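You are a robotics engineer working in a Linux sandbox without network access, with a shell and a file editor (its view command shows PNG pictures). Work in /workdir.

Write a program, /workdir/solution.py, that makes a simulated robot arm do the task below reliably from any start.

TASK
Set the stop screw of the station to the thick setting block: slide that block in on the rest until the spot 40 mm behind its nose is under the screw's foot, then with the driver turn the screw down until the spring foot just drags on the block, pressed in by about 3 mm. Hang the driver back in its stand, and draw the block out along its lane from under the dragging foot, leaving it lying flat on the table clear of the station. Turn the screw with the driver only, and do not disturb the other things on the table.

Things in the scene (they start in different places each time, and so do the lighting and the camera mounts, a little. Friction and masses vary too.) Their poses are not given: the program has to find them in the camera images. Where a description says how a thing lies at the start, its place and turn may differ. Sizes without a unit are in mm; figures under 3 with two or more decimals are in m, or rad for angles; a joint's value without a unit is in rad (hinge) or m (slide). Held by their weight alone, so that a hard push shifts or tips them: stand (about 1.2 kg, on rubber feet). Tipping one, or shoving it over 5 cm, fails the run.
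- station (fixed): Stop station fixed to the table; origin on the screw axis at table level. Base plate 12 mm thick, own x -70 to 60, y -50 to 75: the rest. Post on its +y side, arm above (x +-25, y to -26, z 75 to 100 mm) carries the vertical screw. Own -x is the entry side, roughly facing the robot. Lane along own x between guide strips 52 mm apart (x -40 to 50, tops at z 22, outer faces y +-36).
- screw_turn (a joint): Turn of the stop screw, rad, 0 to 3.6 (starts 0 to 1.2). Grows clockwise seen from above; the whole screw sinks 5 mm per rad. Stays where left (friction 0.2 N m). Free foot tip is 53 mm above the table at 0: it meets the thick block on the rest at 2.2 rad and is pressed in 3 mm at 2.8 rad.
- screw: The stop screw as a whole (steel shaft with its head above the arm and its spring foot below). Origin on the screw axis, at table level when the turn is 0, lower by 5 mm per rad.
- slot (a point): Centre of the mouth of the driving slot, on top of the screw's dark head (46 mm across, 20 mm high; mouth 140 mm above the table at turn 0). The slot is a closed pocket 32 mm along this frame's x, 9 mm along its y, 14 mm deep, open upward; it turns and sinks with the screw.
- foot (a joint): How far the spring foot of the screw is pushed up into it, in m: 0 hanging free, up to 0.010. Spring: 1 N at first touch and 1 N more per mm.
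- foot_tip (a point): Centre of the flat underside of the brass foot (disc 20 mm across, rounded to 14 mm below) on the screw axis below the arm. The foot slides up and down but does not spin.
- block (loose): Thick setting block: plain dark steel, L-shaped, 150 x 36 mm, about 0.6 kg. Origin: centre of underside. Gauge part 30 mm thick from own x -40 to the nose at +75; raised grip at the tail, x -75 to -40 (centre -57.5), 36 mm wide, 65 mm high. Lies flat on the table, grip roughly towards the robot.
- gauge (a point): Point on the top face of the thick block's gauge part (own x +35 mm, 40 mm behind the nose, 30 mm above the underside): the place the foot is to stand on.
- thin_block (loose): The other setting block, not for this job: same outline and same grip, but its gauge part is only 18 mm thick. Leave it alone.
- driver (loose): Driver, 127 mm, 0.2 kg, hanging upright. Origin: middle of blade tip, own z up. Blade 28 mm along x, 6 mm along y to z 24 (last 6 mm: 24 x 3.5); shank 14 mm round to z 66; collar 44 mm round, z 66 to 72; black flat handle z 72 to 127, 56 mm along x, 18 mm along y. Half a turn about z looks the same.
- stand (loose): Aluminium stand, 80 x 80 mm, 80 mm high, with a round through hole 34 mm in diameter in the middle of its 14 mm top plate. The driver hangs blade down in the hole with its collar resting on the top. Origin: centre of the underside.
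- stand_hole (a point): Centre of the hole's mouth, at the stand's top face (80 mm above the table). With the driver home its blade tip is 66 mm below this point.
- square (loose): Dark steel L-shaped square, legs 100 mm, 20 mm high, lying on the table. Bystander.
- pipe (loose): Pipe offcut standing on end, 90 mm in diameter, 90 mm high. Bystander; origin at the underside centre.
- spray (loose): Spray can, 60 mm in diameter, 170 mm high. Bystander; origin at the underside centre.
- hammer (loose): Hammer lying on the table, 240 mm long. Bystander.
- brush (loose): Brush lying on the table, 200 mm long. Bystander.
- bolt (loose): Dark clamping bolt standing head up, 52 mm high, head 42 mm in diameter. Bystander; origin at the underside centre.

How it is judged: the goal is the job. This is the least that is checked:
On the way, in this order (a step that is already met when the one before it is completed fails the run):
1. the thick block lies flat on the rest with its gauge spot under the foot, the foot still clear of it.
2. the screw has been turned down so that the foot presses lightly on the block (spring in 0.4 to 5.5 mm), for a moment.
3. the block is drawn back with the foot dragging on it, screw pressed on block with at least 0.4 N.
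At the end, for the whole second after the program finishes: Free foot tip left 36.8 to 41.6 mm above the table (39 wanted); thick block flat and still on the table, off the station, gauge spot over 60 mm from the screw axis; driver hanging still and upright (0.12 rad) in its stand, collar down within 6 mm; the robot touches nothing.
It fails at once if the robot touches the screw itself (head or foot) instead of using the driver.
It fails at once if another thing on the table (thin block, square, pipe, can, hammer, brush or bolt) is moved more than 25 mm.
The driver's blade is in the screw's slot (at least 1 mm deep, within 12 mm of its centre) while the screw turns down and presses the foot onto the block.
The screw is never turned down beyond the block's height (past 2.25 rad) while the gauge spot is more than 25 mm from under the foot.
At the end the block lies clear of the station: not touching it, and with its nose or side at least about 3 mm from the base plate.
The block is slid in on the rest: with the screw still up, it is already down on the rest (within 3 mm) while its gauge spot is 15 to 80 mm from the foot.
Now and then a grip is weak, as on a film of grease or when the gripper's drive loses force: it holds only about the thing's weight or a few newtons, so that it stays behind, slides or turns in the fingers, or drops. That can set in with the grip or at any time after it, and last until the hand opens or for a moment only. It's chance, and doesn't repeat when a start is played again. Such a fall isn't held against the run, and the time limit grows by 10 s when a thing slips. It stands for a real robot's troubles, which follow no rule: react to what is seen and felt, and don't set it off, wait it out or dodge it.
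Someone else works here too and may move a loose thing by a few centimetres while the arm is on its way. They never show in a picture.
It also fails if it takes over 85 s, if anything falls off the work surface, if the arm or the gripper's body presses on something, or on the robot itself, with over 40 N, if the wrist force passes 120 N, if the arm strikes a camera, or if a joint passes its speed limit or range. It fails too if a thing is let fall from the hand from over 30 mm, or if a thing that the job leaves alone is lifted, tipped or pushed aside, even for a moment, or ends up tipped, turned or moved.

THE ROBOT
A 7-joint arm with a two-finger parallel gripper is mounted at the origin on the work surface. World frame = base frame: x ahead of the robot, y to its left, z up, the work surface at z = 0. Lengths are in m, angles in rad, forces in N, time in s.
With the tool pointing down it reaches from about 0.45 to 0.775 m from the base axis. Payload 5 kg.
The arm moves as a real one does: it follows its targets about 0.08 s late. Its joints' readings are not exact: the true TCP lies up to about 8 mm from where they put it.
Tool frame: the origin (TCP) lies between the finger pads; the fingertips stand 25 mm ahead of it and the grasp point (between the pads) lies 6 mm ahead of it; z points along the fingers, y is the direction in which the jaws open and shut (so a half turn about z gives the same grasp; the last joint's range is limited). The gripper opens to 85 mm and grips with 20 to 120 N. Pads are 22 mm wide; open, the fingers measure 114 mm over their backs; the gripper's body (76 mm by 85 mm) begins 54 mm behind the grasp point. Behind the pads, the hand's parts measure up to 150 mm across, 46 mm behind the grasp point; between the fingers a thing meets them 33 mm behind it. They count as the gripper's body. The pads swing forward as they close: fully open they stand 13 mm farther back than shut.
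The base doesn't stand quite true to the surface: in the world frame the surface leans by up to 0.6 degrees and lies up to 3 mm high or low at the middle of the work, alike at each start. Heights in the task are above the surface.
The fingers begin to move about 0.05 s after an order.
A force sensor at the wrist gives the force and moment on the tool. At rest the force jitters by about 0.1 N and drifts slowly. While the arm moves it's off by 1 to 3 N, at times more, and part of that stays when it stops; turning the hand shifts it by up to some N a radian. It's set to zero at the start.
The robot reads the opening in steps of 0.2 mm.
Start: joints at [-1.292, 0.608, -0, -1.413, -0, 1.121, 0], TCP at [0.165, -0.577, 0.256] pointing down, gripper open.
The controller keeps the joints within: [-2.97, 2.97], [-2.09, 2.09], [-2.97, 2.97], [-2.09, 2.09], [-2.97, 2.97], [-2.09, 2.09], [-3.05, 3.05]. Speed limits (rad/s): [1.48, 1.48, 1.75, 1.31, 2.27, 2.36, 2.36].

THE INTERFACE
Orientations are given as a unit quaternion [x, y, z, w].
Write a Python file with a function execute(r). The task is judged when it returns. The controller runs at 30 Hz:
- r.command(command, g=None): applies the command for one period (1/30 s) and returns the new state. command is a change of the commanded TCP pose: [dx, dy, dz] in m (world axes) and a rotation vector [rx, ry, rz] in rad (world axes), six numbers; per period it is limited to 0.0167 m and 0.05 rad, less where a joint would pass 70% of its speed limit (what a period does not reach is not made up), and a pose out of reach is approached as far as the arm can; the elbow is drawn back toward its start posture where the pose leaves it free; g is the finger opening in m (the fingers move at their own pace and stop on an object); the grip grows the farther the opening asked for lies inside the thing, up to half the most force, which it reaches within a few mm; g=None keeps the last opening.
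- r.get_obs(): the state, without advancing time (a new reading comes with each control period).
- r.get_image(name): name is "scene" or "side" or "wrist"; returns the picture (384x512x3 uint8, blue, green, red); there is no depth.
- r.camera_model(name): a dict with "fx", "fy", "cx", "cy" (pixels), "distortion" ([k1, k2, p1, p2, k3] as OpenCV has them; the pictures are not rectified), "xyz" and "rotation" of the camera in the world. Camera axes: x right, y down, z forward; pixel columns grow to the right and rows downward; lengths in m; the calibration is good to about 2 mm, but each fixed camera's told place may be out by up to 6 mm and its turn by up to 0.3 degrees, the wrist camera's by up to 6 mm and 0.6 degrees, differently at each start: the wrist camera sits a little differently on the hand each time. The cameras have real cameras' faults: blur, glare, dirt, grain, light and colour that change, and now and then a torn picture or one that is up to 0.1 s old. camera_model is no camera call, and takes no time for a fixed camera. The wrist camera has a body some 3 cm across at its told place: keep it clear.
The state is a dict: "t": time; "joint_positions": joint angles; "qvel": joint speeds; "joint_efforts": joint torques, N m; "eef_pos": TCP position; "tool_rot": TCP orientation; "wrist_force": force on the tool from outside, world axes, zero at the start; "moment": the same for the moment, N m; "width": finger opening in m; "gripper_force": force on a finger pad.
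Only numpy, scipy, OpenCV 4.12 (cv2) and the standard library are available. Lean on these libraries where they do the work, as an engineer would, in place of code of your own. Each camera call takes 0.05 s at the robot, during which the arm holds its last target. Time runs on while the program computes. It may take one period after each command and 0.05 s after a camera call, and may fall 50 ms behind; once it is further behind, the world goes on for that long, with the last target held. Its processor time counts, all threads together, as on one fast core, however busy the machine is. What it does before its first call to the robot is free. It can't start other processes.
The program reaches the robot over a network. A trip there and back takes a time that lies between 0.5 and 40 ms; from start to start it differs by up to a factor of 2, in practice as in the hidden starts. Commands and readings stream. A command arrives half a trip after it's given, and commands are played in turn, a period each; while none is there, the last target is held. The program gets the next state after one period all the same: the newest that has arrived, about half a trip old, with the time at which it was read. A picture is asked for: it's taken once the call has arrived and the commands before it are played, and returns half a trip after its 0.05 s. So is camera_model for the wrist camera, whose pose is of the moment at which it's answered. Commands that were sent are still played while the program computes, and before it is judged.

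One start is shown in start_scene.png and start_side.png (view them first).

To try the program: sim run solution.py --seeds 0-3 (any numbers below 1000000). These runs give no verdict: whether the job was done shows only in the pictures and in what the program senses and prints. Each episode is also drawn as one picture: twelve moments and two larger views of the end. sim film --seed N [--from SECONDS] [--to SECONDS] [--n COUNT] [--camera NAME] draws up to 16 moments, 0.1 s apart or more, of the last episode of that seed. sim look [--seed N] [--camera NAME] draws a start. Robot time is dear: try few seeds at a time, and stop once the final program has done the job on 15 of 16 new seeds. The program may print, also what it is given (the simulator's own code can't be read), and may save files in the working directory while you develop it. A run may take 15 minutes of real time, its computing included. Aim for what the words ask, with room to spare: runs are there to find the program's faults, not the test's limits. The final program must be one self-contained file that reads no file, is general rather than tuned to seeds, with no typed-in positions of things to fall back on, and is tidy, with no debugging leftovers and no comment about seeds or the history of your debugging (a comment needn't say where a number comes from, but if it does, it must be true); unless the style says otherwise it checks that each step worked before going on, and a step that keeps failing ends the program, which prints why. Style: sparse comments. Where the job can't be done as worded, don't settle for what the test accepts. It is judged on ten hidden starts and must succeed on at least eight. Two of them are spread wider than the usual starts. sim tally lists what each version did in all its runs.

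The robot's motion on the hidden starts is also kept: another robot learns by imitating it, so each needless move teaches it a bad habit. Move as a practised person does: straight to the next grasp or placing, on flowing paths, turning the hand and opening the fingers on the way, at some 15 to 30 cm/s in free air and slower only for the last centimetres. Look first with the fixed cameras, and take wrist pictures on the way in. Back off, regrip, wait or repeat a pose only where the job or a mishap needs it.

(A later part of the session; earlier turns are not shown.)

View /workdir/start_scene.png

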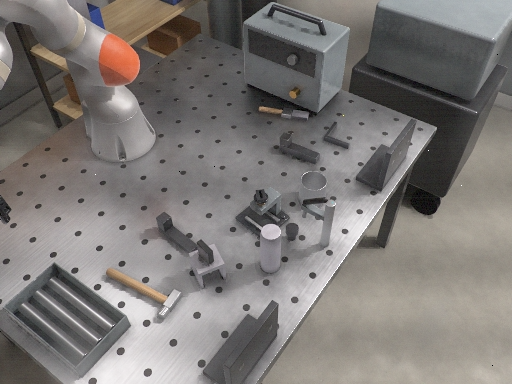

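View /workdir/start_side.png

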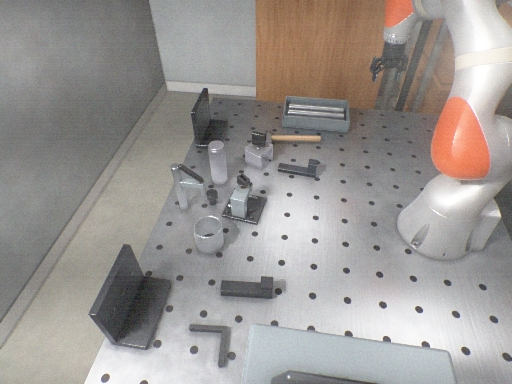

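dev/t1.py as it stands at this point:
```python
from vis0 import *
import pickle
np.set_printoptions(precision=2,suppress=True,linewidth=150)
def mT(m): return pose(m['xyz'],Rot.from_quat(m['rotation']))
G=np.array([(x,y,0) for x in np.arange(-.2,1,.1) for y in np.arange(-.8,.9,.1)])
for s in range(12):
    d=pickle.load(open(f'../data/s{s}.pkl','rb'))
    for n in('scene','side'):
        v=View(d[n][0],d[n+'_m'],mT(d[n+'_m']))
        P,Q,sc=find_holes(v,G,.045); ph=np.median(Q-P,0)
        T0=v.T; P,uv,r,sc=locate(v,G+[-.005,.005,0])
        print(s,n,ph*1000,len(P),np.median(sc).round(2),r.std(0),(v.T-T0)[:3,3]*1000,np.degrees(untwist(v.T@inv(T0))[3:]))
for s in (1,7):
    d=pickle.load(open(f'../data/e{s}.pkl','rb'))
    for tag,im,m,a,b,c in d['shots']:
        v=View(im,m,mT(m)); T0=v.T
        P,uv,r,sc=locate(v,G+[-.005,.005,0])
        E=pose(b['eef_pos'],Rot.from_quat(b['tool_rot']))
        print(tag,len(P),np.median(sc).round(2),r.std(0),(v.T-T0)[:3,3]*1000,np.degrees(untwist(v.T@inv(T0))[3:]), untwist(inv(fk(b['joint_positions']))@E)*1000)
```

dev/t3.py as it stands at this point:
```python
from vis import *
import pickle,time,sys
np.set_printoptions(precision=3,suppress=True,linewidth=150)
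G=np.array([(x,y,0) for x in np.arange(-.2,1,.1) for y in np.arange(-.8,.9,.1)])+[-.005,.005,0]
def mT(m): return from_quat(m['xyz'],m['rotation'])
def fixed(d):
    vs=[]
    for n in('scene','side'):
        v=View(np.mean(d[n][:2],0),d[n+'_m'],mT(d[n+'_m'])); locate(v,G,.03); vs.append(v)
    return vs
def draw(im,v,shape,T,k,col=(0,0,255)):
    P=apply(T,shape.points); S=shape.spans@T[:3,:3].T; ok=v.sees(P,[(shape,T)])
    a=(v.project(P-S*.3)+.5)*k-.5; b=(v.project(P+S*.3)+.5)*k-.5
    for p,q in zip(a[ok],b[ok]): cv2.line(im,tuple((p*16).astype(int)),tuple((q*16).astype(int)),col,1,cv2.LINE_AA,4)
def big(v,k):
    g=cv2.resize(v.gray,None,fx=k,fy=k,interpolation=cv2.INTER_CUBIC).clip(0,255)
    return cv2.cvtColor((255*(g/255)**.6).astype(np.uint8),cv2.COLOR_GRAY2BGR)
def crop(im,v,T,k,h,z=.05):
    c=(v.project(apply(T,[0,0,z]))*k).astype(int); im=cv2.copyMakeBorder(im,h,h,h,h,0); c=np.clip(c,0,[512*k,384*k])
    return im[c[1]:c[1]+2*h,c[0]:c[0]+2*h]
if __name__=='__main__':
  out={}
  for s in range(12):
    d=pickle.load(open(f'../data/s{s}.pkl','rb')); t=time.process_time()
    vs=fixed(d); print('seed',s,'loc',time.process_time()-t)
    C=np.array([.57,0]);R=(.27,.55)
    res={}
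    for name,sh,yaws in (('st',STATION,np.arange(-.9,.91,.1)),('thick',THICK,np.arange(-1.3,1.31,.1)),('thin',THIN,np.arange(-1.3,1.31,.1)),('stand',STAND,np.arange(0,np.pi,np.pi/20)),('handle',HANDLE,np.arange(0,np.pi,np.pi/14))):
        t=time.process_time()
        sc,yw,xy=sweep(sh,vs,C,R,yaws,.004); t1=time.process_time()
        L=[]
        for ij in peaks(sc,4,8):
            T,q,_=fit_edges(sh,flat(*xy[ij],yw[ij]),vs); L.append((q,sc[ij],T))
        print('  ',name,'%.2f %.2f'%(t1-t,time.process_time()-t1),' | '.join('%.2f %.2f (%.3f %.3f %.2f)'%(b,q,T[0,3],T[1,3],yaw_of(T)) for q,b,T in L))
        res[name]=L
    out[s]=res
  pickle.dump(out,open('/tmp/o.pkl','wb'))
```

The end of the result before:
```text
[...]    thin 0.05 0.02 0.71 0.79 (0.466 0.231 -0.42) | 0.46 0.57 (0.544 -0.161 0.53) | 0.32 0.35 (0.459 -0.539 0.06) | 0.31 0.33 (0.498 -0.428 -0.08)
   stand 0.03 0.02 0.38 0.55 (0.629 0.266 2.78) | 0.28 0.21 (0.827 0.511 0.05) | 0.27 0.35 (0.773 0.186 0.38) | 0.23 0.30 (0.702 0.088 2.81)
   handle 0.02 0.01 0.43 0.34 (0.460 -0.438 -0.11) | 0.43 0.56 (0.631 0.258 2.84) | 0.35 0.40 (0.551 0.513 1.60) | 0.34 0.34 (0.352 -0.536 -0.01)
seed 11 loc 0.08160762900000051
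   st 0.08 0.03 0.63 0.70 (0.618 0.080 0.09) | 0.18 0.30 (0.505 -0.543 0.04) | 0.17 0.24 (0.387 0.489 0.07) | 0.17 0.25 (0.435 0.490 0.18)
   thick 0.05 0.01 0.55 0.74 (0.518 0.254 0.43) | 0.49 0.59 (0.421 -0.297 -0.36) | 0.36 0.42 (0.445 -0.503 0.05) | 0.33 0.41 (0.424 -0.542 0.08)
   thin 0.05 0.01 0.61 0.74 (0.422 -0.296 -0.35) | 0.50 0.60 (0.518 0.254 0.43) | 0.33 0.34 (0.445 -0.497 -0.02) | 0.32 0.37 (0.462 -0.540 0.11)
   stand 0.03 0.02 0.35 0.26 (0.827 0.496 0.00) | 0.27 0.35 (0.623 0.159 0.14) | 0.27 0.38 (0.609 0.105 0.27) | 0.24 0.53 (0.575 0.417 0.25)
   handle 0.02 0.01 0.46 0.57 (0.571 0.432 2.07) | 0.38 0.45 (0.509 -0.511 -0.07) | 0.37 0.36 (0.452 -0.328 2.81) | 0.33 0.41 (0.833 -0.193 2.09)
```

```bash
cd /workdir/dev; cat > t4.py <<'E'
from t3 import *
tiles=[]
for s,st,sd,hd,i_st,i_sd in ((1,(.543,.01,.19),(.643,-.285,2.77),(.636,-.278,.96),(7,15,3),(3,2,7)),(7,(.59,-.052,-.12),(.525,.316,.49),(.526,.312,2.21),(7,13,3),(14,15,6))):
    d=pickle.load(open(f'../data/e{s}.pkl','rb'))
    V={}
    for i,(tag,im,m,a,b,c) in enumerate(d['shots']):
        if tag=='rest':
            v=View(im,m,mT(m)); locate(v,G,.025); V[i]=v
    vs=fixed(d)
    Ts,q,_=fit_edges(STATION,flat(*st),list(V.values())); print(untwist(Ts),q)
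    best=max((fit_edges(HEAD,Ts@flat(0,0,-a,.14-.005*a),list(V.values()),np.eye(6)[[0,1,2,5]]) for a in np.arange(0,1.3,.2)),key=lambda f:f[1]); Th=best[0]; print('head',untwist(inv(Ts)@Th),best[1])
    Td,q,_=fit_edges(STAND,flat(*sd),list(V.values())+vs); print(untwist(Td),q)
    Tq,q,_=fit_edges(HANDLE,flat(*hd,.014),list(V.values()),np.eye(6)[[0,1,2,5]]); print(untwist(inv(Td)@Tq),q)
    for v in [V[i] for i in i_st]+vs[:1]:
        k=4 if v not in vs else 7
        im=big(v,k); draw(im,v,STATION,Ts,k); draw(im,v,HEAD,Th,k,(0,255,0)); tiles.append(crop(im,v,Ts,k,250,.08))
    for v in [V[i_sd[0]],V[i_sd[2]]]+vs:
        k=4 if v not in vs else 7
        im=big(v,k); draw(im,v,STAND,Td,k); draw(im,v,HANDLE,Tq,k,(0,255,0)); tiles.append(crop(im,v,Td,k,250,.07))
cv2.imwrite('../pics/a.png',np.vstack([np.hstack(tiles[i:i+4]) for i in range(0,16,4)]))
E
python3 t4.py
```

View /workdir/pics/a.png

```text
[0.543 0.01  0.    0.    0.    0.197] 0.5368584480130564
head [-0.     0.     0.136  0.     0.    -0.624] 0.6006359993162514
[ 0.643 -0.285  0.     0.     0.     2.772] 0.440437920859479
[ 0.008 -0.005  0.012 -0.    -0.    -1.882] 0.22171280682745986
[ 0.59  -0.052  0.     0.     0.    -0.124] 0.5468767418270372
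head [-0.    -0.     0.135  0.     0.    -0.885] 0.476818052605672
[0.525 0.316 0.    0.    0.    0.497] 0.461857153152775
[ 0.001 -0.002  0.01   0.     0.     1.738] 0.448048445528196
```

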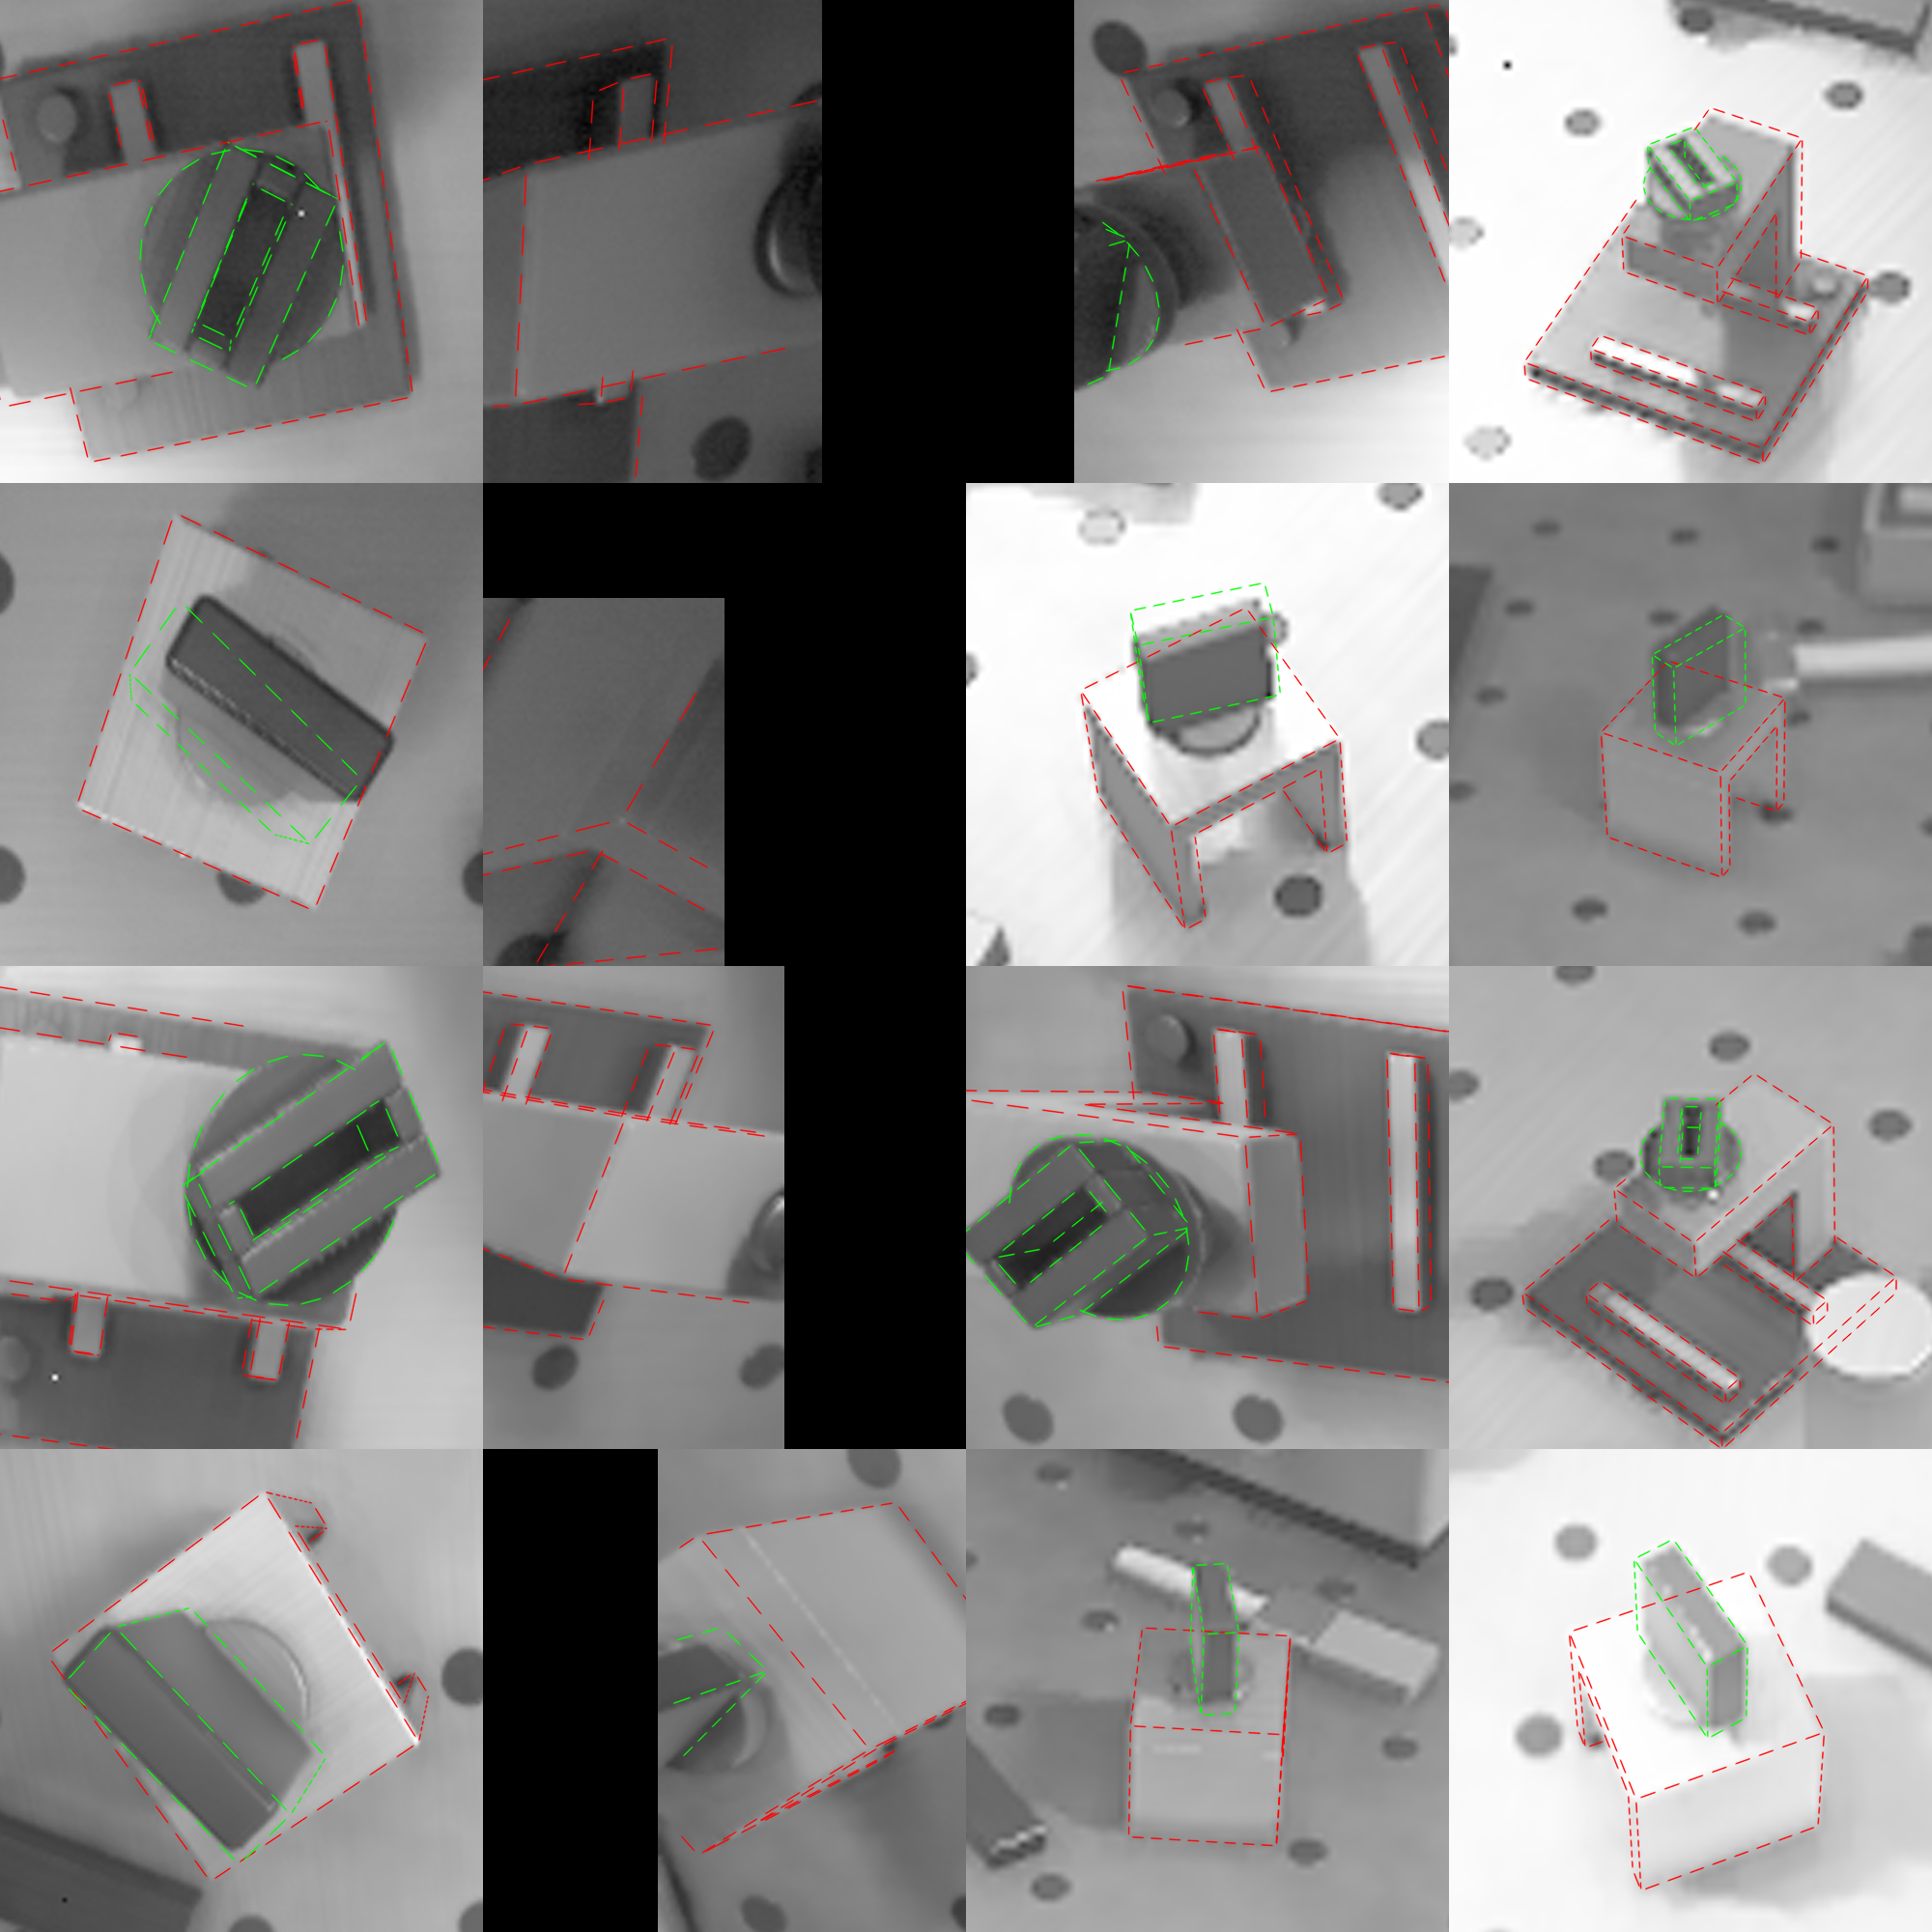

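```bash
cd /workdir/dev; sed -i 's/^HANDLE = .*/HANDLE = Shape([(-28, 28, -9, 9, 72, 127)], rings=[(22, 72)], step=8)/' vis.py; cat > t5.py <<'E'
from t3 import *
tiles=[]
def find(vs,C,R,res=.004):
    a,ya,xy=sweep(STAND,vs,C,R,np.arange(0,np.pi,np.pi/20),res)
    b,yb,_=sweep(HANDLE,vs,C,R,np.arange(0,np.pi,np.pi/16),res,.014)
    sc=a+cv2.dilate(b,np.ones((3,3))); L=[]
    for ij in peaks(sc,4,8):
        H,q2,_=fit_edges(HANDLE,flat(*xy[ij],yb[ij],.014),vs)
        S,q1,_=fit_edges(STAND,flat(*xy[ij],ya[ij]),vs,hiders=[(HANDLE,H)])
        L.append((q1+q2,sc[ij],S,H))
    return L
for s in range(12):
    d=pickle.load(open(f'../data/s{s}.pkl','rb'))
    vs=fixed(d)
    L=find(vs,np.array([.57,0]),(.27,.55))
    print(s,' | '.join('%.2f %.2f (%.3f %.3f %.2f)'%(b,q,T[0,3],T[1,3],yaw_of(T)) for q,b,T,H in L))
    q,b,S,H=max(L,key=lambda x:x[0]); print('     ',untwist(inv(S)@H)[:2]*1000,wrap(yaw_of(inv(S)@H),np.pi))
    for v in vs:
        im=big(v,5); draw(im,v,STAND,S,5); draw(im,v,HANDLE,H,5,(0,255,0)); tiles.append(crop(im,v,S,5,150,.07))
cv2.imwrite('../pics/a.png',np.vstack([np.hstack(tiles[i:i+6]) for i in range(0,24,6)]))
tiles=[]
for s,ii in ((1,(3,4)),(7,(14,15))):
    d=pickle.load(open(f'../data/e{s}.pkl','rb'))
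    q,b,S,H=max(find(fixed(d),np.array([.57,0]),(.27,.55)),key=lambda x:x[0])
    for i in ii:
        tag,im,m,a,b,c=d['shots'][i]
        v=View(im,m,mT(m)); locate(v,G,.025)
        S1,q1,_=fit_edges(STAND,S,[v],hiders=[(HANDLE,H)]); H1,q2,_=fit_edges(HANDLE,H,[v])
        print(q1,q2,untwist(inv(S)@S1)*1000,untwist(inv(H)@H1)*1000,untwist(inv(S1)@H1)*1000)
        im=big(v,5); draw(im,v,STAND,S1,5); draw(im,v,HANDLE,H1,5,(0,255,0)); tiles.append(crop(im,v,S,5,225,.11))
cv2.imwrite('../pics/b.png',np.hstack(tiles))
E
python3 t5.py
```

View /workdir/pics/a.png

View /workdir/pics/b.png

```text
0 0.85 1.39 (0.573 0.265 0.36) | 0.54 0.61 (0.778 0.163 0.46) | 0.47 0.73 (0.509 -0.403 0.05) | 0.46 0.47 (0.825 0.510 0.00)
      [0.564 1.191] 0.31880577964380885
1 0.80 1.22 (0.643 -0.285 2.77) | 0.60 0.80 (0.522 -0.533 0.12) | 0.50 0.86 (0.521 0.037 0.13) | 0.47 0.66 (0.758 0.200 0.43)
      [ 0.821 -0.558] 1.4294170836163977
2 0.68 1.14 (0.535 0.424 0.46) | 0.44 0.59 (0.436 0.406 0.02) | 0.44 0.61 (0.732 0.044 0.85) | 0.44 0.64 (0.521 -0.473 0.09)
      [-0.198  0.375] -0.5419067563702615
3 0.88 1.27 (0.538 -0.202 2.92) | 0.48 0.66 (0.497 -0.509 -0.04) | 0.48 0.71 (0.810 0.020 1.97) | 0.48 0.80 (0.636 0.054 0.27)
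      [-0.557  1.503] 1.223788818849755
4 1.00 1.41 (0.600 0.345 0.46) | 0.51 0.80 (0.631 -0.077 1.52) | 0.50 0.70 (0.573 0.396 2.06) | 0.49 0.55 (0.464 0.310 1.68)
      [ 0.838 -0.806] -0.012708682354011014
5 0.68 1.18 (0.523 -0.275 2.73) | 0.51 0.61 (0.797 0.211 0.35) | 0.47 0.84 (0.561 0.045 0.20) | 0.46 0.50 (0.793 0.053 2.03)
      [-1.04   0.767] -0.3272443568443022
6 0.79 1.21 (0.645 0.271 2.71) | 0.50 0.80 (0.724 -0.045 1.80) | 0.50 0.72 (0.698 0.080 2.98) | 0.48 0.79 (0.687 0.002 3.02)
      [-2.204  1.127] 0.7629693096553862
7 0.72 1.23 (0.525 0.316 0.49) | 0.45 0.84 (0.527 -0.523 0.09) | 0.43 0.65 (0.730 0.150 0.39) | 0.41 0.83 (0.580 -0.037 2.99)
      [-0.109  0.119] -1.428731977350297
8 0.78 1.16 (0.586 0.371 2.91) | 0.47 0.88 (0.617 0.074 0.11) | 0.47 0.62 (0.635 0.035 0.38) | 0.46 0.63 (0.312 -0.529 3.10)
      [ 0.926 -2.629] -1.4030466380011601
9 0.71 1.08 (0.569 0.438 2.99) | 0.52 0.64 (0.766 0.160 0.51) | 0.51 0.87 (0.694 0.007 0.53) | 0.49 0.62 (0.794 0.069 2.08)
      [ 0.221 -0.209] 1.1640175432675992
10 0.85 1.19 (0.629 0.267 2.78) | 0.49 0.59 (0.657 0.175 0.09) | 0.41 0.49 (0.488 -0.443 0.52) | 0.41 0.57 (0.521 -0.472 0.04)
      [ 1.7   -0.802] 0.03312609035600955
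11 0.67 1.17 (0.575 0.417 0.24) | 0.48 0.70 (0.499 -0.524 -0.01) | 0.44 0.36 (0.827 0.496 -0.00) | 0.43 0.53 (0.535 -0.365 0.22)
      [0.505 1.77 ] -1.2538874771980906
0.7707575482212374 0.5165797025705878 [ 0.343 -0.251  0.     0.     0.     6.837] [ 1.05  -0.856  0.     0.     0.    -9.371] [   -0.648    -1.15     14.       -0.       -0.    -1726.611]
0.6433593204441159 0.4584900908600961 [-0.253 -0.553  0.     0.     0.     1.709] [ -0.025  -0.555   0.      0.      0.    -72.536] [    0.405     0.17     14.       -0.       -0.    -1784.647]
0.5479356606830565 0.4779008744768323 [ 0.512 -0.031  0.     0.     0.     2.225] [ 0.958 -1.629  0.     0.     0.    39.917] [   0.948    1.465   14.       0.       0.    1749.63 ]
0.5172925683808351 0.49328371180435804 [-0.664 -0.225  0.     0.     0.     0.252] [ -0.16   -0.279   0.      0.      0.    -49.263] [   0.941    0.364   14.       0.       0.    1662.422]
```

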